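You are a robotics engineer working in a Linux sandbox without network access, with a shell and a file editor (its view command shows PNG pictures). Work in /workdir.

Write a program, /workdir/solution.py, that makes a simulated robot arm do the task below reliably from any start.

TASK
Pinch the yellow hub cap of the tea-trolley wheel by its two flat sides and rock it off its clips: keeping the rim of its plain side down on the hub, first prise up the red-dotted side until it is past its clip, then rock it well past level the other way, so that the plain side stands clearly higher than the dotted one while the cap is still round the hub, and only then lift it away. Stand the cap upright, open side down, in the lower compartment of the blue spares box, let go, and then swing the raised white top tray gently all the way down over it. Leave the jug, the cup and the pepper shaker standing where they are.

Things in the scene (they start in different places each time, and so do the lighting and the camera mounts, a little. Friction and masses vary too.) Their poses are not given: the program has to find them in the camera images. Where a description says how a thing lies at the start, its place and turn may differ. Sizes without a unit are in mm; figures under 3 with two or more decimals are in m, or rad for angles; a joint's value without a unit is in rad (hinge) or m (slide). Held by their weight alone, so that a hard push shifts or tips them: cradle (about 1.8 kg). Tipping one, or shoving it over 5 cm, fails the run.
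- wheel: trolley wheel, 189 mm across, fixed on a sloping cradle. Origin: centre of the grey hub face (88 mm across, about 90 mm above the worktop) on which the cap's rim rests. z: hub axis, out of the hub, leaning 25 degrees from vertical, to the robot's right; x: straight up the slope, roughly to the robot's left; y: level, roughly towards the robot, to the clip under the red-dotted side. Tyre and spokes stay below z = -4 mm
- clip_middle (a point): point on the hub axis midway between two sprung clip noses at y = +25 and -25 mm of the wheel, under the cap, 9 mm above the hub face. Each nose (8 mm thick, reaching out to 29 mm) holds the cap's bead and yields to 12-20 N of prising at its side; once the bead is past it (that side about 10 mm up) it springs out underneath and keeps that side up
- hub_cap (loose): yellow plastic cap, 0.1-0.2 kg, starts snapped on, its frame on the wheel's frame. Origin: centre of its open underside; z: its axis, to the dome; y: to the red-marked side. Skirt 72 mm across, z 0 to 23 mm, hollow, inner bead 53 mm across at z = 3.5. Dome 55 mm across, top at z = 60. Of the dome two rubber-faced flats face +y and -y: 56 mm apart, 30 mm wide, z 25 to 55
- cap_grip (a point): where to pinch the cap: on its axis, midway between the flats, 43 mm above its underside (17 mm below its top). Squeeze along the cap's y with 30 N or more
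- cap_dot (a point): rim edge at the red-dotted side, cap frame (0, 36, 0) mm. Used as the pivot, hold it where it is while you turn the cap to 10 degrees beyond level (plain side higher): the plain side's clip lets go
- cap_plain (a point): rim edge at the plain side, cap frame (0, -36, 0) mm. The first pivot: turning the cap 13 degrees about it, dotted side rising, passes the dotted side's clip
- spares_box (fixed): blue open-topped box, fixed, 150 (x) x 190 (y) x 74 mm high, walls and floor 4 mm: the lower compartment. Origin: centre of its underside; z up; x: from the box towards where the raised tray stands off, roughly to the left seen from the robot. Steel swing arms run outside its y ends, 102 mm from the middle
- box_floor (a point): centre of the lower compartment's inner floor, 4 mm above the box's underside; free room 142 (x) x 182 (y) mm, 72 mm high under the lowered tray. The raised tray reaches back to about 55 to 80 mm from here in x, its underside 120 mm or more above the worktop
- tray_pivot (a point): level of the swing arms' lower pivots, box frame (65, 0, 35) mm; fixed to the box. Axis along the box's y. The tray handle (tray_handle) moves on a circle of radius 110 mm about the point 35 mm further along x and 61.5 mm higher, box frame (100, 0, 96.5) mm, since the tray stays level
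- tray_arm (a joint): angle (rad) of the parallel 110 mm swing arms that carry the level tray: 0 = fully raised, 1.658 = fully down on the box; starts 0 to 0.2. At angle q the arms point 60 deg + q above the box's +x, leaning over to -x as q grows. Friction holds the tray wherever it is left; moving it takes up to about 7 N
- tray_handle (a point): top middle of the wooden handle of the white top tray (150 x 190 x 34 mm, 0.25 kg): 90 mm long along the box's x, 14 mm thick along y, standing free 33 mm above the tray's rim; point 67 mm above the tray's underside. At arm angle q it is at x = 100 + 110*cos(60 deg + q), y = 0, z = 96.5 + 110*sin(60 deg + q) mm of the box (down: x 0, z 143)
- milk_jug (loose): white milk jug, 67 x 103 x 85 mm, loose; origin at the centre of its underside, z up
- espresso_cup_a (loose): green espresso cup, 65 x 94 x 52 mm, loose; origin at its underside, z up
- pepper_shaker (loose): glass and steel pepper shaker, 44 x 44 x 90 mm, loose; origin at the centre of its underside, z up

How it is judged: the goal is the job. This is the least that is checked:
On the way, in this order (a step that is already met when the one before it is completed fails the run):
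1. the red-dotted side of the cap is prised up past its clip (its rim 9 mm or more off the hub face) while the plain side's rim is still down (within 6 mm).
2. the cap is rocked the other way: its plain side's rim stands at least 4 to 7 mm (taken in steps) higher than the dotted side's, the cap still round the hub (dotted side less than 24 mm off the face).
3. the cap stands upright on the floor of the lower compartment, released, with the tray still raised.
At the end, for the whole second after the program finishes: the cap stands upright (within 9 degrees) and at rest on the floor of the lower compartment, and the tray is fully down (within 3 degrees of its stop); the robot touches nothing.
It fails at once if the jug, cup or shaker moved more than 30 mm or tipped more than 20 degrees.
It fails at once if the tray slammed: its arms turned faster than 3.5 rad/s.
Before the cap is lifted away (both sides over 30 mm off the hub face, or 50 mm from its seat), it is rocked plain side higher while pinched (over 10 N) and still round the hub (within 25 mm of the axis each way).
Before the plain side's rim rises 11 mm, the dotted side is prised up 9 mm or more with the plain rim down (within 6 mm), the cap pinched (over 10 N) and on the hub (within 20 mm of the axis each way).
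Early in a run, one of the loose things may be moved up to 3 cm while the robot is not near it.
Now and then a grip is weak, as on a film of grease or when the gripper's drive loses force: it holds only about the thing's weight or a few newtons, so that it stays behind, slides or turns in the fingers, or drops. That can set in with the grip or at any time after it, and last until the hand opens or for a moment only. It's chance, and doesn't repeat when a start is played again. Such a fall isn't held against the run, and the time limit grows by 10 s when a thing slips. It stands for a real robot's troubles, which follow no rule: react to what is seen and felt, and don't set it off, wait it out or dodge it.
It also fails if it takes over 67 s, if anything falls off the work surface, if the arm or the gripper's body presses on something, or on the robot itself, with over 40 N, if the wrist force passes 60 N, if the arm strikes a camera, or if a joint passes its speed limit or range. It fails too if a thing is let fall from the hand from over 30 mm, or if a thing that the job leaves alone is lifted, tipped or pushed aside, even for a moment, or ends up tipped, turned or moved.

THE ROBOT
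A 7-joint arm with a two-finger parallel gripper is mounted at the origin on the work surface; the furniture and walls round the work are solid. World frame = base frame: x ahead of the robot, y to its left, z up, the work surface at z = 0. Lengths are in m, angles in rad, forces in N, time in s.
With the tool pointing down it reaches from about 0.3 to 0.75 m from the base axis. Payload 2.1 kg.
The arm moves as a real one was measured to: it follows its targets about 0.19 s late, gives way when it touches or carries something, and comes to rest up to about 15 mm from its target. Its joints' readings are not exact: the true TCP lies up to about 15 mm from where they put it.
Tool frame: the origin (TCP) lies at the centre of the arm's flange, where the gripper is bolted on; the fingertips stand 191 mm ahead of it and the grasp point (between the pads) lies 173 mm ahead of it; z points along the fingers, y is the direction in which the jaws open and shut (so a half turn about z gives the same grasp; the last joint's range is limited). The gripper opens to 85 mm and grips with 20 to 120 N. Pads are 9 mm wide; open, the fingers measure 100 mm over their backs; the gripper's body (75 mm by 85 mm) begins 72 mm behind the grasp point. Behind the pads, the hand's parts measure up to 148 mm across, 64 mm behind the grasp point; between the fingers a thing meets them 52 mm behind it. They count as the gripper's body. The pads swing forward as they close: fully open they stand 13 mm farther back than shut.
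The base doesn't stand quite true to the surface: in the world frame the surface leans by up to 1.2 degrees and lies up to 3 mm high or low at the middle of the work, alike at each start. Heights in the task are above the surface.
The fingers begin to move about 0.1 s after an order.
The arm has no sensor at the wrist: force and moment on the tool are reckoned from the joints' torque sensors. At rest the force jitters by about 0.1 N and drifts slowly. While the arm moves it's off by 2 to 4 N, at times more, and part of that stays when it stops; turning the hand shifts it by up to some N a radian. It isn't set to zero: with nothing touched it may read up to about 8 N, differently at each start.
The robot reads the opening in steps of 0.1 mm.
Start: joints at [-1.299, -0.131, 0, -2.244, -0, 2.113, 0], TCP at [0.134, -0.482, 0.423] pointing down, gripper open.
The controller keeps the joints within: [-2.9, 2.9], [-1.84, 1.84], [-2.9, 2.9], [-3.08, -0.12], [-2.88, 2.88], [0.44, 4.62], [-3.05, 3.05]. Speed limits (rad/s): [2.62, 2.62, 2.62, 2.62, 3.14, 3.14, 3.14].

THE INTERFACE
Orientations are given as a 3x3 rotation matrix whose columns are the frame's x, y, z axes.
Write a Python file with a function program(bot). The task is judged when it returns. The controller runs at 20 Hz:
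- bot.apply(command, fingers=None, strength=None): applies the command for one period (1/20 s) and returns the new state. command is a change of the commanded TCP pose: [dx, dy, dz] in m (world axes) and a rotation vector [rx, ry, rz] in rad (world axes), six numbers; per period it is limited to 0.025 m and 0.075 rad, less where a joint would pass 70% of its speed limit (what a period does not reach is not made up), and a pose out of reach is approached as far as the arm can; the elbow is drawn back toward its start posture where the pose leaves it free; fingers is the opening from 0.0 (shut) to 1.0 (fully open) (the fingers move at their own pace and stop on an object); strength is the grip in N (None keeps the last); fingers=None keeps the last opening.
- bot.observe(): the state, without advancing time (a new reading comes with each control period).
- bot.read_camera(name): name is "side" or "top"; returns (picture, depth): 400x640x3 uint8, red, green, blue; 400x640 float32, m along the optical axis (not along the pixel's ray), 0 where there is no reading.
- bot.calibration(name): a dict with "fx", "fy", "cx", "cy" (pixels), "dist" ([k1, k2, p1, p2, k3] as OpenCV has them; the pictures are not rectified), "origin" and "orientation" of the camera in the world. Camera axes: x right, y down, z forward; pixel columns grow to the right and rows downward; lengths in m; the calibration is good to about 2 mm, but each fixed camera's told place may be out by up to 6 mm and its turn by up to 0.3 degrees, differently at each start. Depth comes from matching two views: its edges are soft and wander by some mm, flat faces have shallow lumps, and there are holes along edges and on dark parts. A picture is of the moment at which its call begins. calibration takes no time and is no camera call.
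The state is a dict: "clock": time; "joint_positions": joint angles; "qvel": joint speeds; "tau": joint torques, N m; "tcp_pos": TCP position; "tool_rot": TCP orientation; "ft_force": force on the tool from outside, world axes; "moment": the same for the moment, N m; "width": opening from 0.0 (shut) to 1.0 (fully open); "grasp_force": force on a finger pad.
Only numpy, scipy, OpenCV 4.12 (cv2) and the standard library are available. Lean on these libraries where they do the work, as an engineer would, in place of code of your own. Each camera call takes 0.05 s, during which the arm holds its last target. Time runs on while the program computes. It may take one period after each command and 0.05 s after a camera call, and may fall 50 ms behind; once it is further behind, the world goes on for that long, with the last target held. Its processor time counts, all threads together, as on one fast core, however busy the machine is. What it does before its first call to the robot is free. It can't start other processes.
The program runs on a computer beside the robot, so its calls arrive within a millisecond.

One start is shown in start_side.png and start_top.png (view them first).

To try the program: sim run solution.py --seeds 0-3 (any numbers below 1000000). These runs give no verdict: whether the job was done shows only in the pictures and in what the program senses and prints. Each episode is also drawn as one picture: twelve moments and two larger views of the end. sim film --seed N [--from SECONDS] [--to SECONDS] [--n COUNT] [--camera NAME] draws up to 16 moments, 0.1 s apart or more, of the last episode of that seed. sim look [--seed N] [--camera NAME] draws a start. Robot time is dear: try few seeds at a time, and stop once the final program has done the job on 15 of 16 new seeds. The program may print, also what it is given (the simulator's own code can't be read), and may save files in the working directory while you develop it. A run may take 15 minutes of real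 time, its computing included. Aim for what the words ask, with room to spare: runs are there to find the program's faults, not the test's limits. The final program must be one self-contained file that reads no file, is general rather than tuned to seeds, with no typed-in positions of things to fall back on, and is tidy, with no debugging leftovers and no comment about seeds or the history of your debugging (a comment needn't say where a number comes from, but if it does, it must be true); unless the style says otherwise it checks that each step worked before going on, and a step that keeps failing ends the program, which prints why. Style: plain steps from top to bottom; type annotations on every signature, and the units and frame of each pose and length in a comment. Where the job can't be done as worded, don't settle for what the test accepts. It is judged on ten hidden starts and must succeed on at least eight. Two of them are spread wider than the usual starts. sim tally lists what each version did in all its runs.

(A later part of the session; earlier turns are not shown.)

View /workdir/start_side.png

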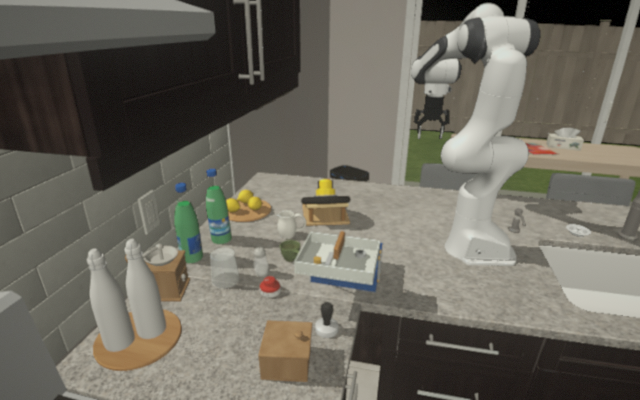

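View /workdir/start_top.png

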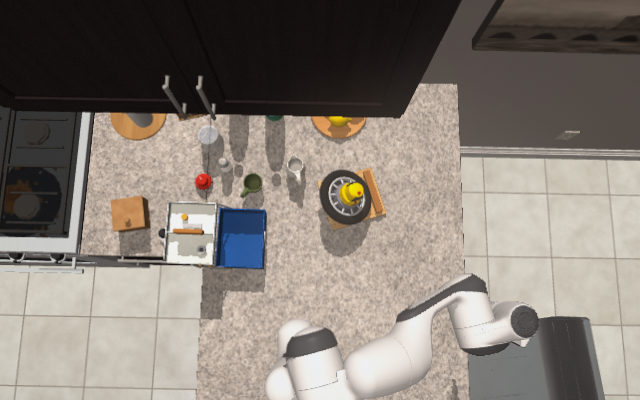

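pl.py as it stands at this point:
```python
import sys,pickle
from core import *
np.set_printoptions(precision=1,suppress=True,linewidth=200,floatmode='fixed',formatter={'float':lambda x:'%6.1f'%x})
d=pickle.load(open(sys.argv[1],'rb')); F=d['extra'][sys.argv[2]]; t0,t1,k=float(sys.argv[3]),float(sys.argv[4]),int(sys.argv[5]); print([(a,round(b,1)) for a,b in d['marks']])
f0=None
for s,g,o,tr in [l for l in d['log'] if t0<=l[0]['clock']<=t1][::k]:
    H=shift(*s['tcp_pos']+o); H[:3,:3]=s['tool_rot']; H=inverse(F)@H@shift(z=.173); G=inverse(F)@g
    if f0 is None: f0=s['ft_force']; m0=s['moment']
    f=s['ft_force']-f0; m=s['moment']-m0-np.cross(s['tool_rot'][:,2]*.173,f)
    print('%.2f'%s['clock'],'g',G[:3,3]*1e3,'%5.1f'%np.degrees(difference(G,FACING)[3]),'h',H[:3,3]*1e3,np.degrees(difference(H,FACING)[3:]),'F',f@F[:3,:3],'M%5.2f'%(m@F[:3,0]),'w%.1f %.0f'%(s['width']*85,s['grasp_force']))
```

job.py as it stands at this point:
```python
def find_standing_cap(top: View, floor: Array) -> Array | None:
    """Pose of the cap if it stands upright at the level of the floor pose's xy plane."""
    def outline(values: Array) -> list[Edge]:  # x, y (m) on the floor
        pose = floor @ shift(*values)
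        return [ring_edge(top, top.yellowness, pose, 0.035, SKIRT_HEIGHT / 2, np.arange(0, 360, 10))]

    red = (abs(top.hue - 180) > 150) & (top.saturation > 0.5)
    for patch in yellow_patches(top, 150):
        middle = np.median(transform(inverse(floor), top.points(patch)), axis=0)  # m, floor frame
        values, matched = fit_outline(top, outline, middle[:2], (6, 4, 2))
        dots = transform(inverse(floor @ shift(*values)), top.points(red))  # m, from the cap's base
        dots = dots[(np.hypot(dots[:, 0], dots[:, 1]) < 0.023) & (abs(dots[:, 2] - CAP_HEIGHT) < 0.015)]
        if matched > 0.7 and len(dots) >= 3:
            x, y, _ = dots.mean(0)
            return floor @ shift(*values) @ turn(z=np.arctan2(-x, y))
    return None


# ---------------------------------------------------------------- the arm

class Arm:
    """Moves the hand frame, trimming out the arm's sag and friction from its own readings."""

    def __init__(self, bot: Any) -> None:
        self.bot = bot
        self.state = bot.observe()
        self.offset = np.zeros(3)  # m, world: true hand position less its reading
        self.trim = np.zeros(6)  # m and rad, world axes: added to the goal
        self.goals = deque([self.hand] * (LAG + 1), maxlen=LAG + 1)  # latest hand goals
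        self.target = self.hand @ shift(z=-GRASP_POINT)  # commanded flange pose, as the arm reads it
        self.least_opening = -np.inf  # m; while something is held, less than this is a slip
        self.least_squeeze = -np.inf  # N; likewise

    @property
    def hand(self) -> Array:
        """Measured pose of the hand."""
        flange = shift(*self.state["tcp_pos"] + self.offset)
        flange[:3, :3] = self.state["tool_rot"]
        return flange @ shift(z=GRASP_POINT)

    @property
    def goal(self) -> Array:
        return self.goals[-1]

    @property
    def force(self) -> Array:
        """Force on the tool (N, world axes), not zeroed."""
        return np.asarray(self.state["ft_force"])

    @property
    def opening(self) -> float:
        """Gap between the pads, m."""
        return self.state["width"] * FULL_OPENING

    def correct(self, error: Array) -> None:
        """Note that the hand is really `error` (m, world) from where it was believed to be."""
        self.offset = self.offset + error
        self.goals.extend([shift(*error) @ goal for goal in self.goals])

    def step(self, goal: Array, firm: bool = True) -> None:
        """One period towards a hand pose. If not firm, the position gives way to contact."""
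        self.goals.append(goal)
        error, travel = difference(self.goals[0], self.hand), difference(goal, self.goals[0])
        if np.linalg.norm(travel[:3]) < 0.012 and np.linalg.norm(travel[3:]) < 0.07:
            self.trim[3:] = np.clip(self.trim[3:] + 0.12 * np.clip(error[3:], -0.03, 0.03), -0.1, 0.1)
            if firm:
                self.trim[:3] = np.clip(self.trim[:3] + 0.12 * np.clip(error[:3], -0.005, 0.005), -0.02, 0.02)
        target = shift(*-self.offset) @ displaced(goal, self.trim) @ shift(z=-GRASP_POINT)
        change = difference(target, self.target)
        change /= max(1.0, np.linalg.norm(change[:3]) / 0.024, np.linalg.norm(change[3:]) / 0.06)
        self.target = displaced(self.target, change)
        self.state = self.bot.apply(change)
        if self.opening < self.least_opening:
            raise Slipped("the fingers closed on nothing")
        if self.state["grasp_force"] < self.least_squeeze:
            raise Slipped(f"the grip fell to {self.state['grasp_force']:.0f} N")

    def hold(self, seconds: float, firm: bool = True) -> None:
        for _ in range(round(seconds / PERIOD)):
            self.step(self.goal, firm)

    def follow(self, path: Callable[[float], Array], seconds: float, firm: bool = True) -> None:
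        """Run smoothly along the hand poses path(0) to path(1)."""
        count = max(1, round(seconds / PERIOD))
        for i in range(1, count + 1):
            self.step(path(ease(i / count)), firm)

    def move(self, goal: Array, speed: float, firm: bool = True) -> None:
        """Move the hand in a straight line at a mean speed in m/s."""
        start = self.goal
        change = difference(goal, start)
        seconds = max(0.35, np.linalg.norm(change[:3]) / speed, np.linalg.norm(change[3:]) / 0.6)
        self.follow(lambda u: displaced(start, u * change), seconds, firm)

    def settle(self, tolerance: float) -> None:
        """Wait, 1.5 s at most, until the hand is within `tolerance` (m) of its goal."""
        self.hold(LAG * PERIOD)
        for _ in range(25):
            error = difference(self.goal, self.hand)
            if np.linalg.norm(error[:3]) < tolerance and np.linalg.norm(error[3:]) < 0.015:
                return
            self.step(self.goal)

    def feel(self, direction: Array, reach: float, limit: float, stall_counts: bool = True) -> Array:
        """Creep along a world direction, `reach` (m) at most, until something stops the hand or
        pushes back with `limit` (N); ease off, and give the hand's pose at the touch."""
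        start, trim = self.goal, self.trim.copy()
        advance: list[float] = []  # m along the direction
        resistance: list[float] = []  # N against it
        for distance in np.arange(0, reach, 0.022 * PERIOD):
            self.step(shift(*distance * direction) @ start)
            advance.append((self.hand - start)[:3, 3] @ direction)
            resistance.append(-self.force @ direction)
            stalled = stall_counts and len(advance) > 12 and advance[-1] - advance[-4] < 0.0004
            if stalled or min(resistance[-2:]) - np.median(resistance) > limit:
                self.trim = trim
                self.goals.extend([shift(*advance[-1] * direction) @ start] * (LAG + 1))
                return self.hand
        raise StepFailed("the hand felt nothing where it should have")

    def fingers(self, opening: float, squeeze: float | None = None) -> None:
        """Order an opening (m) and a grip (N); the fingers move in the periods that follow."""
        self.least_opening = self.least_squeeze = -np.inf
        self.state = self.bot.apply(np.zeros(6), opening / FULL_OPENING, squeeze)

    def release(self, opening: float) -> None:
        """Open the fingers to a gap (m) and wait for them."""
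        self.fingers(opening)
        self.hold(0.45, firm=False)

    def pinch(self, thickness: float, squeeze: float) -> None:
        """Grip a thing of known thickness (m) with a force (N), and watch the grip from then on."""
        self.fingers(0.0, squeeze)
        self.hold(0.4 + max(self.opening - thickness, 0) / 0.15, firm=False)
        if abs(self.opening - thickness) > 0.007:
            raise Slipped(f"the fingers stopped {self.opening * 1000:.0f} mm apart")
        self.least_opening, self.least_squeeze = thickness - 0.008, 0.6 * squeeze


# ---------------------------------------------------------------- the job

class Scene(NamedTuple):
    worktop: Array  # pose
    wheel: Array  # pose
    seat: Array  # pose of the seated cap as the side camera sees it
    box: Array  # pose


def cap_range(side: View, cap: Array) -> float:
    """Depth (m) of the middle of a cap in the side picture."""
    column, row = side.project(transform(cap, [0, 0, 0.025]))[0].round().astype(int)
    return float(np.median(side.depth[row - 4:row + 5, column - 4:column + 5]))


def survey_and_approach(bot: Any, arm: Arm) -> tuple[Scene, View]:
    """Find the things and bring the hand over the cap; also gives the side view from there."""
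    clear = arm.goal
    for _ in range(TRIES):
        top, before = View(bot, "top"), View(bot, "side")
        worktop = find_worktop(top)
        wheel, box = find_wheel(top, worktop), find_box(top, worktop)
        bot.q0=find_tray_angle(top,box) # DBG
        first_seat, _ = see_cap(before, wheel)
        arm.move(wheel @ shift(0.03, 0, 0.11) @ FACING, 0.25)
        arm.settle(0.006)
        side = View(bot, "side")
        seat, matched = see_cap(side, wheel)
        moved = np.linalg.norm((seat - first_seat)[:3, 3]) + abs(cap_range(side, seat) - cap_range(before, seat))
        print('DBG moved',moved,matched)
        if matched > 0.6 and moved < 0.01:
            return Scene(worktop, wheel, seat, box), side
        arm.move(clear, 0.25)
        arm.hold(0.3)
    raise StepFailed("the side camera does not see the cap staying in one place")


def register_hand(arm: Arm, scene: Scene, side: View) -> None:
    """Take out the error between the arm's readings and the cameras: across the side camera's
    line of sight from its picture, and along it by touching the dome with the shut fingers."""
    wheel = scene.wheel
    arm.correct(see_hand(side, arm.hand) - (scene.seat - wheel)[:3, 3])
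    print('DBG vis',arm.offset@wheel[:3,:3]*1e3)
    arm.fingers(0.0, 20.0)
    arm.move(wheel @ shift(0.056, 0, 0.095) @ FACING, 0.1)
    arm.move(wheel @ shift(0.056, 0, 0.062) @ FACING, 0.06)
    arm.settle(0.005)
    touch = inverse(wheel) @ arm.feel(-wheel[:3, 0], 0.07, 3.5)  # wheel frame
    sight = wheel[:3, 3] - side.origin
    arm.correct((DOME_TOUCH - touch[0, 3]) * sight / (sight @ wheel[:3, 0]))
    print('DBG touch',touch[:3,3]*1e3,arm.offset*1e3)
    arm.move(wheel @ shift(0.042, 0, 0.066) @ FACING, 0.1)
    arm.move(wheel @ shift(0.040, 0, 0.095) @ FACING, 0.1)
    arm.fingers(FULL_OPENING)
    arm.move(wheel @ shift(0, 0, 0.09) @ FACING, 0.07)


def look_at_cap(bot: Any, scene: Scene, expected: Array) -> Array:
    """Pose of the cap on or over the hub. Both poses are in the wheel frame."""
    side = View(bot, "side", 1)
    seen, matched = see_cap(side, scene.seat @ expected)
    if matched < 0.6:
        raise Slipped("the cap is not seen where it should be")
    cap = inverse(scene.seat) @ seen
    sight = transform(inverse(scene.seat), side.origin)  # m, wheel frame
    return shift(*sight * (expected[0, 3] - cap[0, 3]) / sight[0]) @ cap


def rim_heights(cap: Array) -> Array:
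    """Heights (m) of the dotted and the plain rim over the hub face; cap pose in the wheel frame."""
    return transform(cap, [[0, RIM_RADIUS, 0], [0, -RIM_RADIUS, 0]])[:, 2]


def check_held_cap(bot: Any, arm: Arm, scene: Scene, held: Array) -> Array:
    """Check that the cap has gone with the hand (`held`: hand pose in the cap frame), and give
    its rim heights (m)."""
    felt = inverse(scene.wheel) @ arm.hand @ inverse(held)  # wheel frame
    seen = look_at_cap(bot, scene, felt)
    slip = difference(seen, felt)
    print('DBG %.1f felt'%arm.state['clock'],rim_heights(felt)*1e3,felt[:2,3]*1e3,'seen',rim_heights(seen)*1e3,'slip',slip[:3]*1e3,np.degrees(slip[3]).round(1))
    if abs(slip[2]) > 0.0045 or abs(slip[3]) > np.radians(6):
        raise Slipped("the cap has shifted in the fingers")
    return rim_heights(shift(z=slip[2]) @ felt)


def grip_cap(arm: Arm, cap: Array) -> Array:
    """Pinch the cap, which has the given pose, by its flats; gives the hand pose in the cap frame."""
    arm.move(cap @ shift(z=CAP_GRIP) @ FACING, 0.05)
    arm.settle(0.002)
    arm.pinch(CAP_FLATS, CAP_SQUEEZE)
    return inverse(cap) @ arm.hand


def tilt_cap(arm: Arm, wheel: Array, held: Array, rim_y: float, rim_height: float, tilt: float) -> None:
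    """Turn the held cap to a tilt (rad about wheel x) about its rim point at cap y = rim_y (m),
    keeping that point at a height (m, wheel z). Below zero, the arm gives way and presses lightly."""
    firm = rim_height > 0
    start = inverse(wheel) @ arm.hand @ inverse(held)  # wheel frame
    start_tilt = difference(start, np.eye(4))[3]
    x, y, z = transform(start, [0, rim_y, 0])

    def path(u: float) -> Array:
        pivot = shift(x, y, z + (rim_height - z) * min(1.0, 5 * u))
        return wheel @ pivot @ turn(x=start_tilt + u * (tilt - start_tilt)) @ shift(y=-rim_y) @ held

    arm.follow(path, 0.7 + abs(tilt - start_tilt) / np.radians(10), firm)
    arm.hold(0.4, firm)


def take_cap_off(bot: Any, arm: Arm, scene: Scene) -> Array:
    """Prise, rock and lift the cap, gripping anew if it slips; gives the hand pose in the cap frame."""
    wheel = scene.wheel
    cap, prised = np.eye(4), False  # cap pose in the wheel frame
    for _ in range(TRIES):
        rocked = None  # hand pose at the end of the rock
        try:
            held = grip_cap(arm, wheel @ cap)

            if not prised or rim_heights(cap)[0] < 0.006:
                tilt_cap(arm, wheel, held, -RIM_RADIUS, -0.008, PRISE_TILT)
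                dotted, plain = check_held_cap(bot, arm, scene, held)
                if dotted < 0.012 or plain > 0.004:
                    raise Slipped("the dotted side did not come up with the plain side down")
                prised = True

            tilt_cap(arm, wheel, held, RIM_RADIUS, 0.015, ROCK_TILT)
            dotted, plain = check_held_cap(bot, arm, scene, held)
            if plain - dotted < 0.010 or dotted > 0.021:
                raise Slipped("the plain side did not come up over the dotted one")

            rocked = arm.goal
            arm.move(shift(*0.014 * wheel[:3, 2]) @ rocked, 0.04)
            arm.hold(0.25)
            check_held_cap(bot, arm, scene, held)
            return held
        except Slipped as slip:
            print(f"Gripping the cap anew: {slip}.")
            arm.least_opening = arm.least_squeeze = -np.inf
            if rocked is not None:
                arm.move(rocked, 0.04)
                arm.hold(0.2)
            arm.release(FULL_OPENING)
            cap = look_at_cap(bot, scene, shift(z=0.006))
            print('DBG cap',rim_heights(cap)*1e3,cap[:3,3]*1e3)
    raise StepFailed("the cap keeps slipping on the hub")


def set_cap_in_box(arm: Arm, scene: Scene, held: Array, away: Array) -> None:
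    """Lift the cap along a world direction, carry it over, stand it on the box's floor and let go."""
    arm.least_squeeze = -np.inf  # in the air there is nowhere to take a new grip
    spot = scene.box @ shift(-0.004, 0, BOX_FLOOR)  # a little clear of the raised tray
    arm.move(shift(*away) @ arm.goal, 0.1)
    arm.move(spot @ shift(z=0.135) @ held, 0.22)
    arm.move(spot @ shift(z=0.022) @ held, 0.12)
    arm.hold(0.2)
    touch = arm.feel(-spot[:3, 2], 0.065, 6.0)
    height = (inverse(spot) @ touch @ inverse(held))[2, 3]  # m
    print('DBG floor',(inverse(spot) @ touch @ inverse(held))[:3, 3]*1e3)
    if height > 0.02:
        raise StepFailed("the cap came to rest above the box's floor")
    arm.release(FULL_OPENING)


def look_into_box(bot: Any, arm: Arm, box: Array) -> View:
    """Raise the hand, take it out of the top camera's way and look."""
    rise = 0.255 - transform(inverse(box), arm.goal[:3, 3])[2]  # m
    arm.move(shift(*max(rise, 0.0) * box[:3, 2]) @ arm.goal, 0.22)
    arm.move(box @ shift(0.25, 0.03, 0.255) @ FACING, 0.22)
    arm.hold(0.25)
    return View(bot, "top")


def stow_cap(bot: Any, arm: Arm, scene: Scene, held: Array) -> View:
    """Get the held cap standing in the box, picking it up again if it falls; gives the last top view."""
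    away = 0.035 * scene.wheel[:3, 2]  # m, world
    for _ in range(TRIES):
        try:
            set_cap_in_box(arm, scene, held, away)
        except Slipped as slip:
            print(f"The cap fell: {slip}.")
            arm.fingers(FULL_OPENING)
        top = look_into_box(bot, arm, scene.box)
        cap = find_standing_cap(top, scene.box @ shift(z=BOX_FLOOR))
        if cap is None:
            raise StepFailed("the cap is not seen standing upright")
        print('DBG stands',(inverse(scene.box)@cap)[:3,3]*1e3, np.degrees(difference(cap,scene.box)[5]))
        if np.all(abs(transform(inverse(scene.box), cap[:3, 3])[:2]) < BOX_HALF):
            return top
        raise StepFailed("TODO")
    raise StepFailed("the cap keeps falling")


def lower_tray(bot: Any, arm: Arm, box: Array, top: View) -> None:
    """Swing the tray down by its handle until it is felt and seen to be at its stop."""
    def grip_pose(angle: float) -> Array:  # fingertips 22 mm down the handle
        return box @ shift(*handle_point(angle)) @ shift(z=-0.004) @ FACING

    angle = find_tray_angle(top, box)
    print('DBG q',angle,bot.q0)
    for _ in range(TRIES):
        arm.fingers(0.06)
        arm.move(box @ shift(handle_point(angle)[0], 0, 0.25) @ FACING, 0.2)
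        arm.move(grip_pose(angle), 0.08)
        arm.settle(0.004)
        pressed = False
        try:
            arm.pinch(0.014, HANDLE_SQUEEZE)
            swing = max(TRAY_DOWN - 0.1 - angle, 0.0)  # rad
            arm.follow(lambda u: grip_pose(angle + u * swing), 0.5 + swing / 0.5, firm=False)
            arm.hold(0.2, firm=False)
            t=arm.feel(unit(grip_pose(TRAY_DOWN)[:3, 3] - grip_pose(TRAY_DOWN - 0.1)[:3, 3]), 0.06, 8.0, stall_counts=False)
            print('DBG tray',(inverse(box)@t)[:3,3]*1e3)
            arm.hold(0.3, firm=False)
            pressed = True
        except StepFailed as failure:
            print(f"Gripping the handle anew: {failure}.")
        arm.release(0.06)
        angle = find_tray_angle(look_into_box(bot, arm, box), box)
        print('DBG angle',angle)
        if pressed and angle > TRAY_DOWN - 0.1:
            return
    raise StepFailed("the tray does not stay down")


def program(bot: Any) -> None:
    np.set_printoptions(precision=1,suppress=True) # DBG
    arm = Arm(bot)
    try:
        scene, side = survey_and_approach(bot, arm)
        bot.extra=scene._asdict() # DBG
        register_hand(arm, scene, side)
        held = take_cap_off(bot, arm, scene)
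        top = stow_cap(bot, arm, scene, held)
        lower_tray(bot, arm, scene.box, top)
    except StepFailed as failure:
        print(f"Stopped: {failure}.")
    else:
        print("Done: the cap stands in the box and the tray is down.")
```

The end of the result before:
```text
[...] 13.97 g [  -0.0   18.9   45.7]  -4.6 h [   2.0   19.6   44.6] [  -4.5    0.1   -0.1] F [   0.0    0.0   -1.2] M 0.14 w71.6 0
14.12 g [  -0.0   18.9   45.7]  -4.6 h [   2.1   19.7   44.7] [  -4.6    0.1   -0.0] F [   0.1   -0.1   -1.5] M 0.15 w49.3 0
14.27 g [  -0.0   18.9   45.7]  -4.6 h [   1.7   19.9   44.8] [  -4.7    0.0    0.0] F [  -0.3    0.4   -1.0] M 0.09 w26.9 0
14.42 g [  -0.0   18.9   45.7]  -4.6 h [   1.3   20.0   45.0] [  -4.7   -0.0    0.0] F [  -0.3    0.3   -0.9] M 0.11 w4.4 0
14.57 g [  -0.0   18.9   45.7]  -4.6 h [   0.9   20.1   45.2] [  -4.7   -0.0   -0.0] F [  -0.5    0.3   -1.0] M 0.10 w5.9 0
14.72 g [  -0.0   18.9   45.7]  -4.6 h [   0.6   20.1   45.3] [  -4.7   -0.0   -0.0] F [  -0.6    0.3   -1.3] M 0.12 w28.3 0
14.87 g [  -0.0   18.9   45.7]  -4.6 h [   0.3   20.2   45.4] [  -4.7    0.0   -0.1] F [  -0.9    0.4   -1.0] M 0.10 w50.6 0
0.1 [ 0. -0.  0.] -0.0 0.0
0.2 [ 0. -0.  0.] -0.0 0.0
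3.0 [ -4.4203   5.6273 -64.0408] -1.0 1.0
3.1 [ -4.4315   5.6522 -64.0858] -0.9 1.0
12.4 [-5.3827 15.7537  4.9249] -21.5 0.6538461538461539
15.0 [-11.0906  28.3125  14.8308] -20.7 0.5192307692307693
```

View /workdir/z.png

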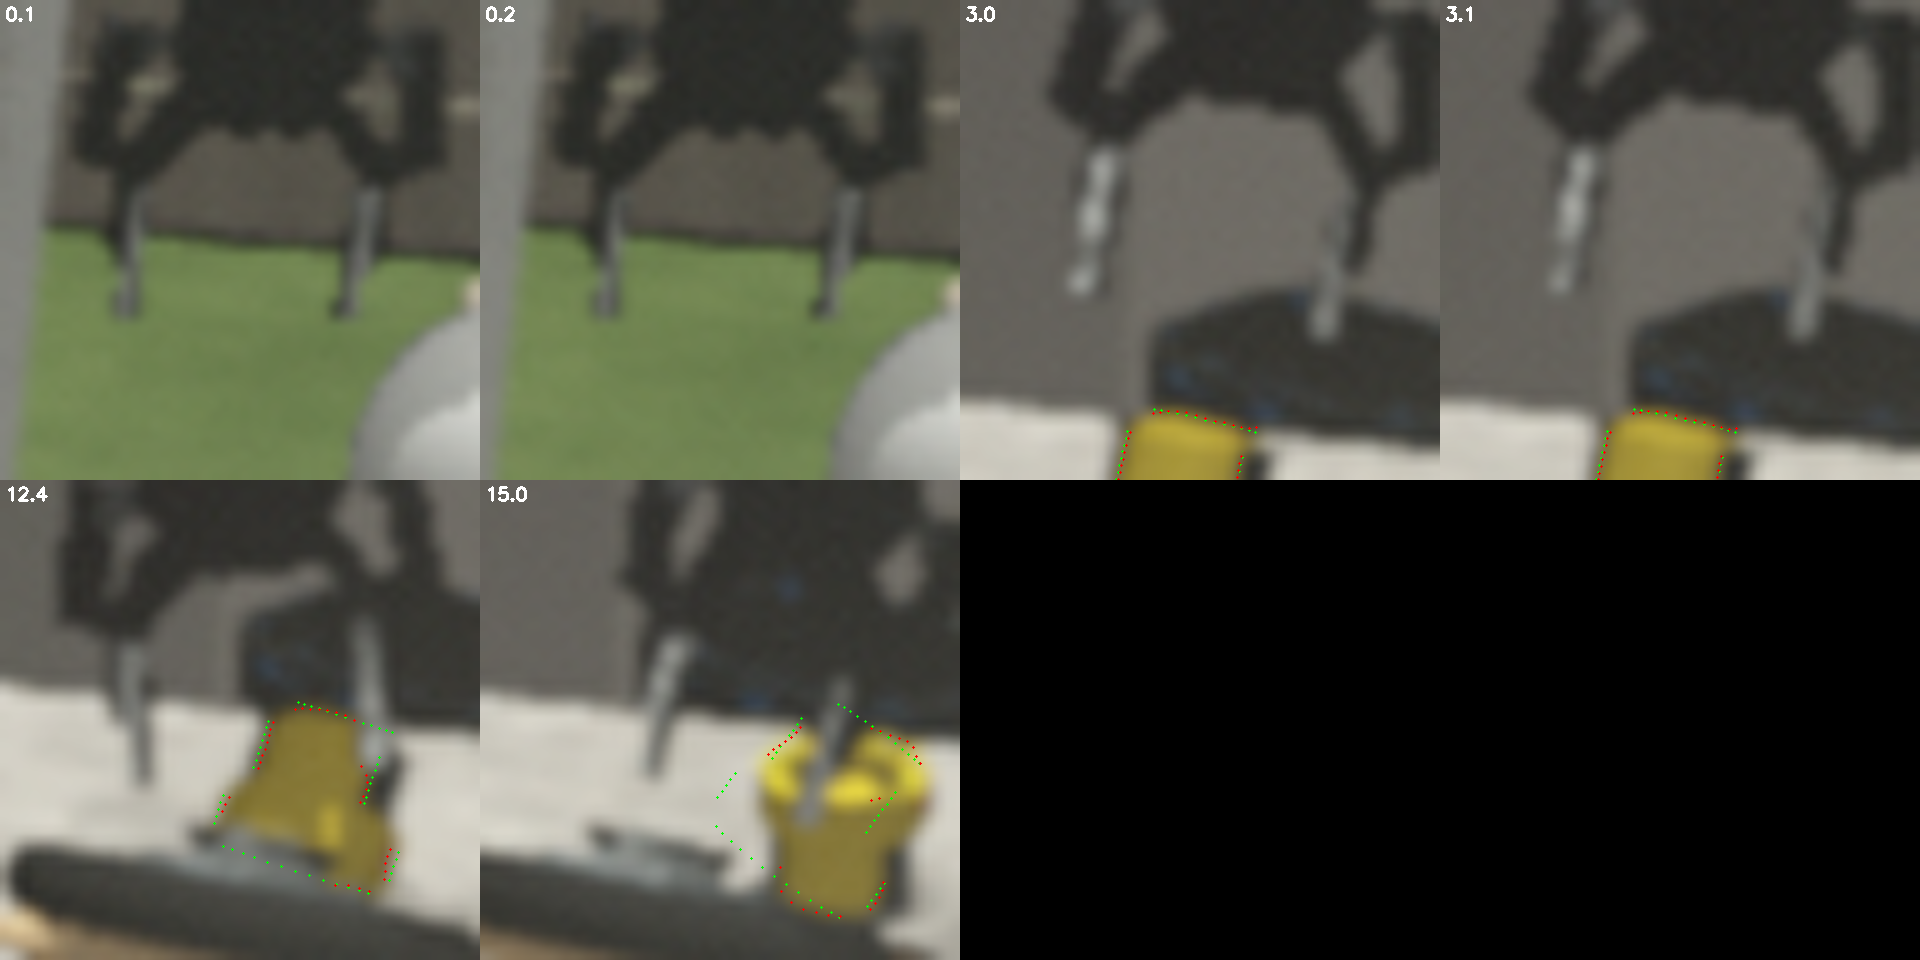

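```bash
cd /workdir; python3 - <<'E'
s=open('job.py').read()
a=s.index("def take_cap_off("); b=s.index("def set_cap_in_box(")
s=s[:a]+'''def rock_cap_free(bot: Any, arm: Arm, scene: Scene, held: Array) -> None:
    """Prise the dotted side up, rock the plain side higher, and start the lift, checking each."""
    wheel = scene.wheel
    tilt_cap(arm, wheel, held, -RIM_RADIUS, -0.008, PRISE_TILT)
    dotted, plain = check_held_cap(bot, arm, scene, held)
    if dotted < 0.012 or plain > 0.004:
        raise Slipped("the dotted side did not come up with the plain side down")

    tilt_cap(arm, wheel, held, RIM_RADIUS, 0.015, ROCK_TILT)
    dotted, plain = check_held_cap(bot, arm, scene, held)
    if plain - dotted < 0.010 or dotted > 0.022:
        raise Slipped("the plain side did not come up over the dotted one")

    arm.move(shift(*0.014 * wheel[:3, 2]) @ arm.goal, 0.04)
    arm.hold(0.25)
    check_held_cap(bot, arm, scene, held)


def reseat_cap(bot: Any, arm: Arm, scene: Scene, held: Array) -> None:
    """Press the cap flat on the hub again: if let go while propped up, it tumbles down the slope."""
    arm.watch_grip()
    level = scene.wheel @ held
    for press in (0.0, 0.015, 0.025, 0.035):  # m that the hand is aimed too low; the arm gives way
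        if press > 0:
            arm.move(shift(*0.004 * scene.wheel[:3, 2]) @ level, 0.04, firm=False)
            arm.move(shift(*-press * scene.wheel[:3, 2]) @ level, 0.04, firm=False)
            arm.hold(0.3, firm=False)
            arm.move(level, 0.07, firm=False)
        cap = look_at_cap(bot, scene, np.eye(4))
        print('DBG reseat',press,None if cap is None else (rim_heights(cap)*1e3,cap[:3,3]*1e3),(inverse(scene.wheel)@arm.hand)[:3,3]*1e3)
        if cap is not None and cap[2, 3] < 0.002 and abs(difference(cap, np.eye(4))[3]) < np.radians(4):
            return
    raise StepFailed("the cap slipped and will not sit on the hub again")


def take_cap_off(bot: Any, arm: Arm, scene: Scene) -> Array:
    """Rock the cap off the hub, starting over if it slips; gives the hand pose in the cap frame."""
    for _ in range(TRIES):
        held = shift(z=CAP_GRIP) @ FACING
        try:
            held = grip_cap(arm, scene.wheel)
            rock_cap_free(bot, arm, scene, held)
            return held
        except Slipped as slip:
            print(f"Gripping the cap anew: {slip}.")
            reseat_cap(bot, arm, scene, held)
            arm.release(FULL_OPENING)
    raise StepFailed("the cap keeps slipping on the hub")


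'''+s[b:]
s=s.replace('''expected: Array) -> Array:
    """Pose of the cap on or over the hub. Both poses are in the wheel frame."""''','''expected: Array) -> Array | None:
    """Pose of the cap on or over the hub, if it is seen there. Both poses are in the wheel frame."""''')
s=s.replace('''        raise Slipped("the cap is not seen where it should be")
    cap =''','''        return None
    cap =''')
s=s.replace('''    slip = difference(seen, felt)
''','''    if seen is None:
        raise Slipped("the cap is not seen in the fingers")
    slip = difference(seen, felt)
''')
s=s.replace("if abs(slip[2]) > 0.0045 or abs(slip[3]) > np.radians(6):","if abs(slip[2]) > 0.005 or abs(slip[3]) > np.radians(6) or min(rim_heights(felt)) < -0.0035:")
s=s.replace("    return rim_heights(shift(z=slip[2]) @ felt)","    return rim_heights(shift(z=slip[2] / 2) @ felt)  # midway between felt and seen")
s=s.replace('''    def fingers(self''','''    def watch_grip(self, least_opening: float = -np.inf, least_squeeze: float = -np.inf) -> None:
        """From now on an opening (m) or a pad force (N) below these raises Slipped."""
        self.least_opening, self.least_squeeze = least_opening, least_squeeze

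    def fingers(self''')
s=s.replace("        self.least_opening = self.least_squeeze = -np.inf\n        self.state","        self.watch_grip()\n        self.state")
s=s.replace("self.least_opening, self.least_squeeze = thickness - 0.008, 0.6 * squeeze","self.watch_grip(thickness - 0.008, 0.6 * squeeze)")
s=s.replace('''        self.least_opening = -np.inf  # m; while something is held, less than this is a slip
        self.least_squeeze = -np.inf  # N; likewise
''','''        self.watch_grip()
''')
s=s.replace("    arm.least_squeeze = -np.inf  # in the air there is nowhere to take a new grip","    arm.watch_grip(CAP_FLATS - 0.012)  # in the air no new grip can be taken, so only a fall counts")
s=s.replace("if height > 0.02:","if height > 0.03:")
a=s.index("def stow_cap("); b=s.index("def lower_tray(")
s=s[:a]+'''def pick_up_cap(arm: Arm, scene: Scene, cap: Array) -> Array:
    """Grip the cap where it stands on the worktop; gives the hand pose in the cap frame."""
    x, y, _ = transform(inverse(scene.worktop), cap[:3, 3])
    heading = difference(cap, scene.worktop @ turn(z=np.pi / 2))[5]
    heading = (heading + np.pi / 4) % np.pi + np.pi / 4  # of two equal grips, the one the wrist reaches
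    cap = scene.worktop @ shift(x, y) @ turn(z=heading)
    arm.move(cap @ shift(z=0.25) @ FACING, 0.25)
    arm.move(cap @ shift(z=0.1) @ FACING, 0.15)
    arm.settle(0.004)
    return grip_cap(arm, cap)


def stow_cap(bot: Any, arm: Arm, scene: Scene, held: Array) -> View:
    """Get the held cap standing in the box, picking it up again if it falls; gives the last top view."""
    fallen = None  # pose of the cap if it stands outside the box
    for _ in range(TRIES):
        try:
            if fallen is None:
                set_cap_in_box(arm, scene, held, 0.035 * scene.wheel[:3, 2])
            else:
                set_cap_in_box(arm, scene, pick_up_cap(arm, scene, fallen), 0.14 * scene.worktop[:3, 2])
        except Slipped as slip:
            print(f"The cap is out of the hand: {slip}.")
            arm.fingers(FULL_OPENING)
        top = look_into_box(bot, arm, scene.box)
        cap = find_standing_cap(top, scene.box @ shift(z=BOX_FLOOR))
        if cap is None:
            raise StepFailed("the cap is not seen standing upright, in the box or on the worktop")
        print('DBG stands',(inverse(scene.box)@cap)[:3,3]*1e3, np.degrees(difference(cap,scene.box)[5]))
        if np.all(abs(transform(inverse(scene.box), cap[:3, 3])[:2]) < BOX_HALF):
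            return top
        fallen = cap
    raise StepFailed("the cap keeps falling")


'''+s[b:]
open('job.py','w').write(s)
E
cat > inj.py <<'E'

# fault injection (development only): weaken the drive, or drop the thing, DELAY s after grip number GRIP
_apply=_Proxy.apply
def _inj(s,c,fingers=None,strength=None):
    t=s.b.observe()['clock']
    if not hasattr(s,'n'): s.n=0; s.t0=None; s.on=False; s.done=False
    if fingers==0.0 and strength and strength>30:
        s.n+=1
        if s.n==GRIP: s.t0=t
    if fingers: s.on=False
    if s.t0 and not s.done and t>s.t0+DELAY:
        s.done=s.on=True; s.t1=t; print('INJECT',KIND,round(t,1))
        if KIND=='weak': strength=20.
        else: fingers=DROP
    if KIND=='drop' and s.on and t>s.t1+.35: fingers=0.; s.on=False
    return _apply(s,c,fingers,strength)
_Proxy.apply=_inj
E
mk(){ cat core.py job.py wrap.py inj.py > $1; echo "KIND='$2';GRIP=$3;DELAY=$4;DROP=.75" >> $1; }
mk d1.py weak 1 2.7; mk d2.py weak 1 6.3; mk d3.py drop 1 9.4
sim run d1.py --seeds 7 | grep -v drawn; sim run d2.py --seeds 4| grep -v drawn; sim run d3.py --seeds 0| grep -v drawn
```

```text
seed 7: ran (34.85 s, 0.2 s of it while the program computed)
  peaks (forces smoothed over 0.04 s; joint_speed as a share of its limit): {'wrist_N': 11.23, 'joint_speed': 0.36}
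  printed:
    DBG moved 0.0010808249362408255 1.0
    DBG vis [ 1.1 -3.4 -7.2]
    DBG touch [21.6  0.2 61.6] [ 3.2  8.5 -3.6]
    INJECT weak 11.7
    DBG 12.1 felt [17.  -0.7] [ 0.7 -1.1] seen [15.4 -2.9] slip [ 0.  -0.8 -1.8] 0.4
    DBG 15.8 felt [15.8 30.9] [0. 0.] seen [17.1 30.3] slip [ 0.  -0.4  0.3] 1.5
    DBG 16.5 felt [26.9 43.4] [-2.  -3.6] seen [27.8 43.7] slip [ 0.  -1.5  0.6] 0.5
    DBG floor [ 0.3 -2.8  1.9]
    DBG stands [-10.3   2.1   4. ] -2.473594934541737
    DBG q 0.04000000000000012 0.04000000000000012
    DBG tray [  0.9  -4.7 139.7]
    DBG angle 1.6550000000000016
    Done: the cap stands in the box and the tray is down.
    data/r_176045.pkl
1 run
seed 4: ran (23.63 s, 0.18 s of it while the program computed)
  peaks (forces smoothed over 0.04 s; joint_speed as a share of its limit): {'wrist_N': 19.43, 'joint_speed': 0.28}
  printed:
    DBG moved 0.000640962164936916 1.0
    DBG vis [-3.8  7.3 -6.7]
    DBG touch [17.8 -1.2 61.7] [-8.4 10.8 -3.5]
    DBG 13.0 felt [17.1 -0.7] [ 1.4 -1.4] seen [15.2 -2.3] slip [ 0.  -0.5 -1.8] -0.2
    INJECT weak 16.2
    Gripping the cap anew: the grip fell to 28 N.
    DBG reseat 0.0 (array([16.5, 28.9]), array([ 0. , -1.8, 22.7])) [ 2.1  8.2 65.3]
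    DBG reseat 0.015 (array([9. , 9.1]), array([ 0. , -1.5,  9. ])) [ 4.8  0.1 47.8]
    DBG reseat 0.025 (array([9.5, 7.4]), array([ 0. , -1.9,  8.4])) [ 4.5 -1.6 47.2]
    DBG reseat 0.035 (array([9.9, 8.7]), array([ 0. , -1.6,  9.3])) [ 2.1 -1.4 47.4]
    Stopped: the cap slipped and will not sit on the hub again.
    weak 16.5 22.2 112
    data/r_176917.pkl
1 run
seed 0: ran (45.89 s, 0.19 s of it while the program computed)
  peaks (forces smoothed over 0.04 s; joint_speed as a share of its limit): {'wrist_N': 13.6, 'joint_speed': 0.32}
  printed:
    DBG moved 0.0025439648555365007 1.0
    DBG vis [ 0.5 -2.9 -5.4]
    DBG touch [21.3  3.5 59.9] [ 2.8  7.5 -2.2]
    DBG 12.7 felt [17.  -0.7] [ 0.7 -0.8] seen [14.6 -1.7] slip [ 0.  -0.3 -1.7] -1.0
    DBG 16.4 felt [15. 30.] [ 1.7 -0.4] seen [12.9 28.8] slip [ 0.  -0.6 -1.6] -0.7
    DBG 17.1 felt [26.5 42.8] [-1.3 -2.3] seen [23.8 40.7] slip [ 0.  -0.1 -2.4] -0.5
    INJECT drop 19.0
    The cap is out of the hand: the fingers closed on nothing.
    DBG stands [-114.7  -56.4    4. ] -24.337878190059456
    DBG floor [ 0.1 -0.3 -0.1]
    DBG stands [-4.   3.2  4. ] -2.5714104161034435
    DBG q 0.17500000000000024 0.17500000000000024
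    DBG tray [  0.8  -3.1 136.8]
    DBG angle 1.6650000000000014
    Done: the cap stands in the box and the tray is down.
    data/r_174879.pkl
1 run
```

```bash
cd /workdir; python3 pl.py data/r_176045.pkl wheel 11.4 13 4; python3 - <<'E'
s=open('job.py').read()
a=s.index("def reseat_cap("); b=s.index("def take_cap_off(")
s=s[:a]+'''def reseat_cap(bot: Any, arm: Arm, scene: Scene, held: Array) -> None:
    """Hook the cap on its clips again: if let go while propped up, it tumbles down the slope."""
    def pose(aside: float, height: float, degrees: float) -> Array:
        """Hand pose with the plain rim `aside` (m, wheel y) of its seat and at a height (m)."""
        pivot = shift(0, aside - RIM_RADIUS, height)
        return scene.wheel @ pivot @ turn(x=np.radians(degrees)) @ shift(y=RIM_RADIUS) @ held

    arm.watch_grip()
    for aside in (0.004, 0.006, 0.008, None):  # m, to take each side's bead round its clip
        felt = inverse(scene.wheel) @ arm.hand @ inverse(held)  # wheel frame
        cap = look_at_cap(bot, scene, felt)
        print('DBG reseat',arm.state['clock'],None if cap is None else (rim_heights(cap)*1e3,cap[:3,3]*1e3),(inverse(scene.wheel)@arm.hand)[:3,3]*1e3)
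        if cap is not None and cap[2, 3] < 0.0025 and max(rim_heights(cap)) < 0.005:
            arm.move(pose(0, 0, 0), 0.04, firm=False)
            return
        if cap is None or aside is None:
            break
        held = shift(z=felt[2, 3] - cap[2, 3]) @ held
        if rim_heights(cap)[1] > 0.005:
            arm.move(pose(-aside, 0.012, 8), 0.03)
            arm.move(pose(-aside, -0.002, 11), 0.03)
            arm.hold(0.4)
        arm.move(pose(aside, -0.002, 11), 0.02)
        arm.hold(0.2)
        arm.move(pose(aside, -0.003, -1), 0.02)
        arm.hold(0.5)
        arm.move(pose(0, -0.001, 0), 0.02)
        arm.hold(0.3)
    raise StepFailed("the cap slipped and will not sit on the hub again")


'''+s[b:]
open('job.py','w').write(s)
E
cat > mk.sh <<'E'
cat core.py job.py wrap.py inj.py > $1; echo "KIND='$2';GRIP=$3;DELAY=$4;DROP=.75" >> $1
E
sh mk.sh d2.py weak 1 6.3; sim run d2.py --seeds 4| grep -v drawn;  python3 pl.py data/r_176917.pkl wheel 16 25 3
```

```text
[]
11.40 g [  -2.5  -12.1   42.4]  13.5 h [  -1.9  -11.0   49.2] [  12.4    0.1    0.3] F [   0.0    0.0    0.0] M 0.00 w52.8 85
11.60 g [  -2.5  -12.7   42.7]  14.2 h [  -1.9  -12.1   49.7] [  13.6    0.1    0.2] F [  -0.6   -0.2    0.8] M 0.05 w52.8 85
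11.80 g [  -2.5  -12.8   42.7]  14.3 h [  -2.0  -12.8   50.0] [  14.3    0.1    0.2] F [   0.1    0.2    1.3] M 0.11 w52.8 85
12.00 g [  -2.5  -12.8   42.7]  14.3 h [  -1.9  -12.9   50.0] [  14.5    0.2    0.2] F [   0.1    0.5    0.9] M 0.11 w52.8 85
12.25 g [  -1.8  -12.9   50.1]  14.5 h [  -1.9  -13.0   50.1] [  14.6    0.3    0.2] F [  -0.1    0.1   -0.2] M 0.08 w52.8 85
12.45 g [  -1.8  -12.6   50.3]  13.9 h [  -1.7  -13.2   50.2] [  14.6    0.3    0.2] F [  -0.8    0.2   -1.6] M 0.01 w52.8 84
12.65 g [  -1.8  -12.0   50.7]  12.9 h [  -1.7  -13.2   50.2] [  14.6    0.3    0.2] F [  -0.7    0.2   -1.6] M 0.01 w52.8 84
12.85 g [  -1.8  -11.1   51.3]  11.5 h [  -2.1  -13.6   50.2] [  14.5    0.4    0.2] F [   0.6    0.8   -1.0] M 0.23 w52.8 84
seed 4: ran (36.03 s, 0.17 s of it while the program computed)
  peaks (forces smoothed over 0.04 s; joint_speed as a share of its limit): {'wrist_N': 12.43, 'joint_speed': 0.35}
  printed:
    DBG moved 0.000640962164936916 1.0
    DBG vis [-3.8  7.3 -6.7]
    DBG touch [17.8 -1.2 61.7] [-8.4 10.8 -3.5]
    DBG 13.0 felt [17.1 -0.7] [ 1.4 -1.4] seen [15.2 -2.3] slip [ 0.  -0.5 -1.8] -0.2
    INJECT weak 16.2
    DBG 16.8 felt [15.3 30.3] [ 2. -1.] seen [14.9 29.6] slip [ 0.  -2.4 -0.5] 0.3
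    DBG 17.5 felt [26.6 43.3] [-0.8 -4.6] seen [26.9 42.4] slip [-0.  -2.8 -0.3] 1.0
    DBG floor [-0.4 -1.9  2.2]
    DBG stands [-10.6   4.2   4. ] 0.5736639906639774
    DBG q 0.09000000000000016 0.09000000000000016
    DBG tray [ -0.6  -3.8 138.5]
    DBG angle 1.6500000000000015
    Done: the cap stands in the box and the tray is down.
    data/r_176917.pkl
1 run
[]
16.02 g [   1.7    6.2   64.7] -11.1 h [   0.4    6.6   64.7] [  -9.9   -0.1    0.0] F [   0.0    0.0    0.0] M 0.00 w52.6 84
16.18 g [   1.7    6.7   65.0] -11.8 h [   0.5    7.4   65.3] [ -10.8   -0.0    0.0] F [  -0.6    1.1   -0.2] M 0.01 w52.6 84
16.32 g [   1.7    7.0   65.1] -12.1 h [   1.1    7.9   65.4] [ -11.5    0.0    0.1] F [  -1.7    1.2   -0.1] M 0.02 w52.6 84
16.48 g [   1.7    7.1   65.2] -12.2 h [   1.9    8.1   65.4] [ -12.0    0.1    0.1] F [  -1.2    1.1    0.5] M 0.07 w52.6 84
16.62 g [   1.7    7.1   65.2] -12.2 h [   2.4    8.2   65.3] [ -12.1    0.1    0.1] F [  -0.7    0.8   -0.1] M 0.05 w52.6 84
16.77 g [   1.7    7.1   65.2] -12.2 h [   2.4    7.9   65.4] [ -12.2    0.1    0.1] F [  -0.8    0.8   -0.1] M 0.05 w52.6 84
16.98 g [   1.7    7.1   67.9] -12.2 h [   2.2    7.8   65.6] [ -12.2    0.1    0.1] F [  -1.1    1.0    0.1] M 0.10 w52.6 84
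17.12 g [   1.7    7.1   76.4] -12.2 h [   1.7    7.7   66.4] [ -12.3    0.1    0.0] F [  -0.7    1.5   -0.4] M 0.08 w52.6 84
17.27 g [   1.7    7.1   79.2] -12.2 h [   0.4    6.8   71.0] [ -12.9    0.2   -0.1] F [  -1.1    0.7   -0.8] M 0.07 w52.6 84
17.43 g [   1.7    7.1   79.2] -12.2 h [  -0.3    5.6   76.3] [ -13.5    0.4   -0.1] F [   0.1   -0.0   -0.8] M 0.06 w52.6 84
17.62 g [   1.7    7.1   86.1] -12.2 h [   1.2    5.4   78.4] [ -13.6    0.3    0.0] F [   0.8   -0.3   -1.2] M 0.09 w52.6 84
17.77 g [   1.7    7.1  107.2] -12.2 h [   2.7    6.4   81.0] [ -13.3   -0.0    0.3] F [   0.3   -0.7   -2.5] M 0.07 w52.6 84
17.93 g [   2.9    7.1  113.5] -12.1 h [   3.4    5.4   95.2] [ -13.3   -0.3    0.9] F [  -0.3    0.3   -1.5] M 0.07 w52.6 84
18.07 g [  19.4    7.7  105.0] -11.0 h [   5.0    3.4  110.0] [ -13.7   -0.1    1.2] F [  -1.5    0.4    1.0] M 0.11 w52.6 84
18.23 g [  50.6    8.8   88.7]  -9.0 h [  13.4    3.6  110.8] [ -12.7    0.8    1.9] F [  -3.0    0.1    0.9] M 0.09 w52.6 84
18.38 g [  91.2   10.2   67.6]  -6.3 h [  41.8    3.5   97.1] [  -9.9    2.7    3.8] F [  -2.6   -0.5    1.0] M 0.04 w52.6 84
18.52 g [ 135.5   11.8   44.6]  -3.4 h [  85.1    3.5   74.6] [  -6.7    6.4    6.5] F [  -2.6   -1.3    0.4] M-0.03 w52.6 84
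18.68 g [ 178.0   13.2   22.5]  -0.6 h [ 134.1    7.6   49.9] [  -3.6   11.0    9.6] F [  -1.2   -0.3    1.2] M-0.09 w52.6 84
18.82 g [ 213.0   14.5    4.3]   1.8 h [ 177.4   17.5   26.7] [  -0.8   15.9   12.7] F [   0.1    0.2   -0.8] M-0.19 w52.6 84
18.98 g [ 235.0   15.2   -7.1]   3.2 h [ 213.2   23.3   11.5] [   0.3   20.4   15.4] F [   0.4   -0.8    0.6] M-0.22 w52.6 84
19.12 g [ 239.2   15.4  -10.4]   3.5 h [ 237.9   25.9    0.9] [   1.3   23.0   17.2] F [   0.9    0.5   -0.3] M-0.28 w52.6 84
19.27 g [ 234.2   15.4  -21.3]   3.5 h [ 246.2   24.5   -4.7] [   1.8   23.8   17.8] F [   1.1   -0.1    0.6] M-0.26 w52.6 84
19.43 g [ 225.0   15.4  -41.0]   3.5 h [ 239.4   24.2  -10.6] [   2.7   24.2   17.5] F [   0.2   -0.4    2.1] M-0.22 w52.6 84
19.57 g [ 213.9   15.4  -64.8]   3.5 h [ 230.7   21.5  -23.0] [   3.2   24.3   17.3] F [   1.8   -0.2    0.8] M-0.31 w52.6 84
19.73 g [ 203.2   15.4  -87.8]   3.5 h [ 220.8   19.4  -44.5] [   3.3   24.3   17.2] F [   0.0   -0.2    1.9] M-0.25 w52.6 84
19.88 g [ 195.1   15.4 -105.1]   3.5 h [ 209.5   20.0  -69.4] [   3.5   24.3   17.2] F [   0.7    0.2    2.0] M-0.23 w52.6 84
20.02 g [ 191.9   15.4 -112.0]   3.5 h [ 200.0   20.8  -90.5] [   3.8   24.2   17.1] F [  -1.3   -1.6   -0.7] M-0.34 w52.6 84
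20.18 g [ 191.9   15.4 -112.0]   3.5 h [ 194.5   21.2 -103.1] [   4.1   24.1   17.0] F [   0.5   -0.3    0.3] M-0.29 w52.6 84
20.32 g [ 191.4   15.4 -113.0]   3.5 h [ 192.8   20.9 -106.5] [   4.0   24.2   16.9] F [   0.2   -1.0    1.4] M-0.27 w52.6 84
20.48 g [ 190.0   15.4 -116.0]   3.5 h [ 193.0   19.6 -106.8] [   3.7   24.5   16.9] F [   1.5   -1.0    1.1] M-0.31 w52.6 84
20.62 g [ 188.6   15.4 -119.0]   3.5 h [ 192.3   18.5 -109.1] [   3.4   24.8   16.9] F [   0.7   -0.6    1.7] M-0.27 w52.6 84
20.77 g [ 187.2   15.4 -122.0]   3.5 h [ 190.2   18.2 -113.7] [   3.4   24.9   16.9] F [   0.2   -0.0    1.4] M-0.26 w52.6 84
20.93 g [ 185.8   15.4 -124.9]   3.5 h [ 187.5   18.2 -118.9] [   3.4   24.9   16.8] F [   0.4    0.5    1.7] M-0.26 w52.6 84
21.07 g [ 184.4   15.4 -127.9]   3.5 h [ 185.4   17.6 -123.4] [   3.5   24.9   16.8] F [   0.3    1.9    2.4] M-0.22 w52.6 84
21.23 g [ 183.0   15.4 -130.9]   3.5 h [ 184.1   16.4 -127.2] [   3.5   24.9   16.7] F [   0.1    1.2    2.8] M-0.19 w52.6 84
21.38 g [ 181.6   15.4 -133.9]   3.5 h [ 183.4   15.0 -129.8] [   3.5   24.8   16.7] F [   1.1    2.1    5.0] M-0.18 w52.6 84
21.52 g [ 180.3   15.4 -136.9]   3.5 h [ 183.7   13.6 -130.0] [   3.3   24.9   16.8] F [   2.0    2.3    6.0] M-0.10 w52.6 84
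21.68 g [ 183.5   15.4 -129.9]   3.5 h [ 183.6   13.2 -130.6] [   3.2   24.9   16.9] F [   2.0    1.0    3.4] M-0.23 w58.6 0
21.82 g [ 183.5   15.4 -129.9]   3.5 h [ 184.2   12.7 -129.8] [   3.1   25.0   16.9] F [   1.9    0.8    3.9] M-0.20 w80.9 0
21.98 g [ 183.5   15.4 -129.9]   3.5 h [ 184.4   11.8 -128.6] [   3.0   25.0   16.9] F [   1.7    0.7    3.5] M-0.21 w85.0 0
22.12 g [ 186.2   15.4 -124.1]   3.5 h [ 184.1   11.6 -128.3] [   3.0   25.1   16.9] F [   1.9    0.4    3.1] M-0.22 w85.0 0
22.27 g [ 198.4   15.4  -98.0]   3.5 h [ 184.5   11.6 -126.3] [   3.0   25.2   16.9] F [   2.0    0.0    1.5] M-0.26 w85.0 0
22.43 g [ 216.7   15.4  -58.8]   3.5 h [ 190.2   11.7 -111.6] [   3.3   25.5   16.6] F [   0.1    0.0    0.2] M-0.33 w85.0 0
22.57 g [ 237.1   15.4  -15.1]   3.5 h [ 205.9    8.6  -77.7] [   3.4   25.8   16.4] F [  -0.7   -1.0    1.3] M-0.28 w85.0 0
22.73 g [ 255.4   15.4   24.2]   3.5 h [ 227.4    6.0  -31.3] [   3.1   26.0   16.3] F [   0.6   -0.9    1.3] M-0.33 w85.0 0
22.88 g [ 267.6   15.4   50.3]   3.5 h [ 248.4    6.5   15.0] [   2.7   26.2   16.4] F [   0.4   -2.6    3.7] M-0.20 w85.0 0
23.02 g [ 271.4   16.0   55.5]   3.5 h [ 263.5    8.8   49.0] [   2.2   26.3   16.4] F [   2.1   -0.7    4.4] M-0.17 w85.0 0
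23.18 g [ 287.2   23.6   48.1]   3.6 h [ 270.3   11.0   62.2] [   1.9   26.2   16.6] F [  -0.1   -0.0    4.3] M-0.19 w85.0 0
23.32 g [ 317.2   38.2   34.2]   3.6 h [ 280.0   16.2   57.6] [   2.3   25.9   17.3] F [  -1.7    0.0    4.0] M-0.15 w85.0 0
23.48 g [ 355.6   56.8   16.2]   3.6 h [ 304.9   28.6   45.3] [   2.5   25.7   17.8] F [  -0.9   -2.0    2.8] M-0.20 w85.0 0
23.62 g [ 396.8   76.8   -3.0]   3.6 h [ 341.8   49.6   27.1] [   2.5   25.7   18.1] F [  -0.5   -0.2    1.8] M-0.25 w85.0 0
23.77 g [ 435.2   95.4  -20.9]   3.7 h [ 383.6   72.5    8.2] [   2.3   25.7   18.3] F [  -1.0   -1.0    2.0] M-0.25 w85.0 0
23.93 g [ 465.2  110.0  -34.8]   3.7 h [ 423.5   93.6   -9.4] [   2.1   25.3   18.3] F [  -0.2    1.0    2.0] M-0.27 w85.0 0
24.07 g [ 481.0  117.7  -42.2]   3.7 h [ 455.8  110.8  -24.3] [   2.3   24.8   18.1] F [   0.3    0.3    2.3] M-0.26 w85.0 0
24.23 g [ 482.2  118.2  -42.8]   3.7 h [ 475.7  120.5  -34.4] [   2.7   24.4   17.9] F [   1.0    0.5    2.7] M-0.27 w85.0 0
24.38 g [ 482.2  118.2  -42.8]   3.7 h [ 481.2  121.6  -38.6] [   3.1   24.3   17.5] F [   1.2    0.8    1.8] M-0.33 w85.0 0
24.62 g [ 474.8  113.1  -39.8]   3.7 h [ 480.4  116.8  -40.3] [   3.5   24.4   16.9] F [   1.3   -0.4    1.4] M-0.31 w79.1 0
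24.77 g [ 445.8   92.8  -28.2]   3.7 h [ 476.9  113.3  -39.4] [   3.6   24.5   16.3] F [   2.4    0.8    1.1] M-0.41 w60.1 0
24.93 g [ 413.4   70.0  -15.2]   3.7 h [ 461.1   96.3  -32.5] [   3.6   24.5   15.5] F [   2.2    1.3    0.9] M-0.42 w60.0 0
```

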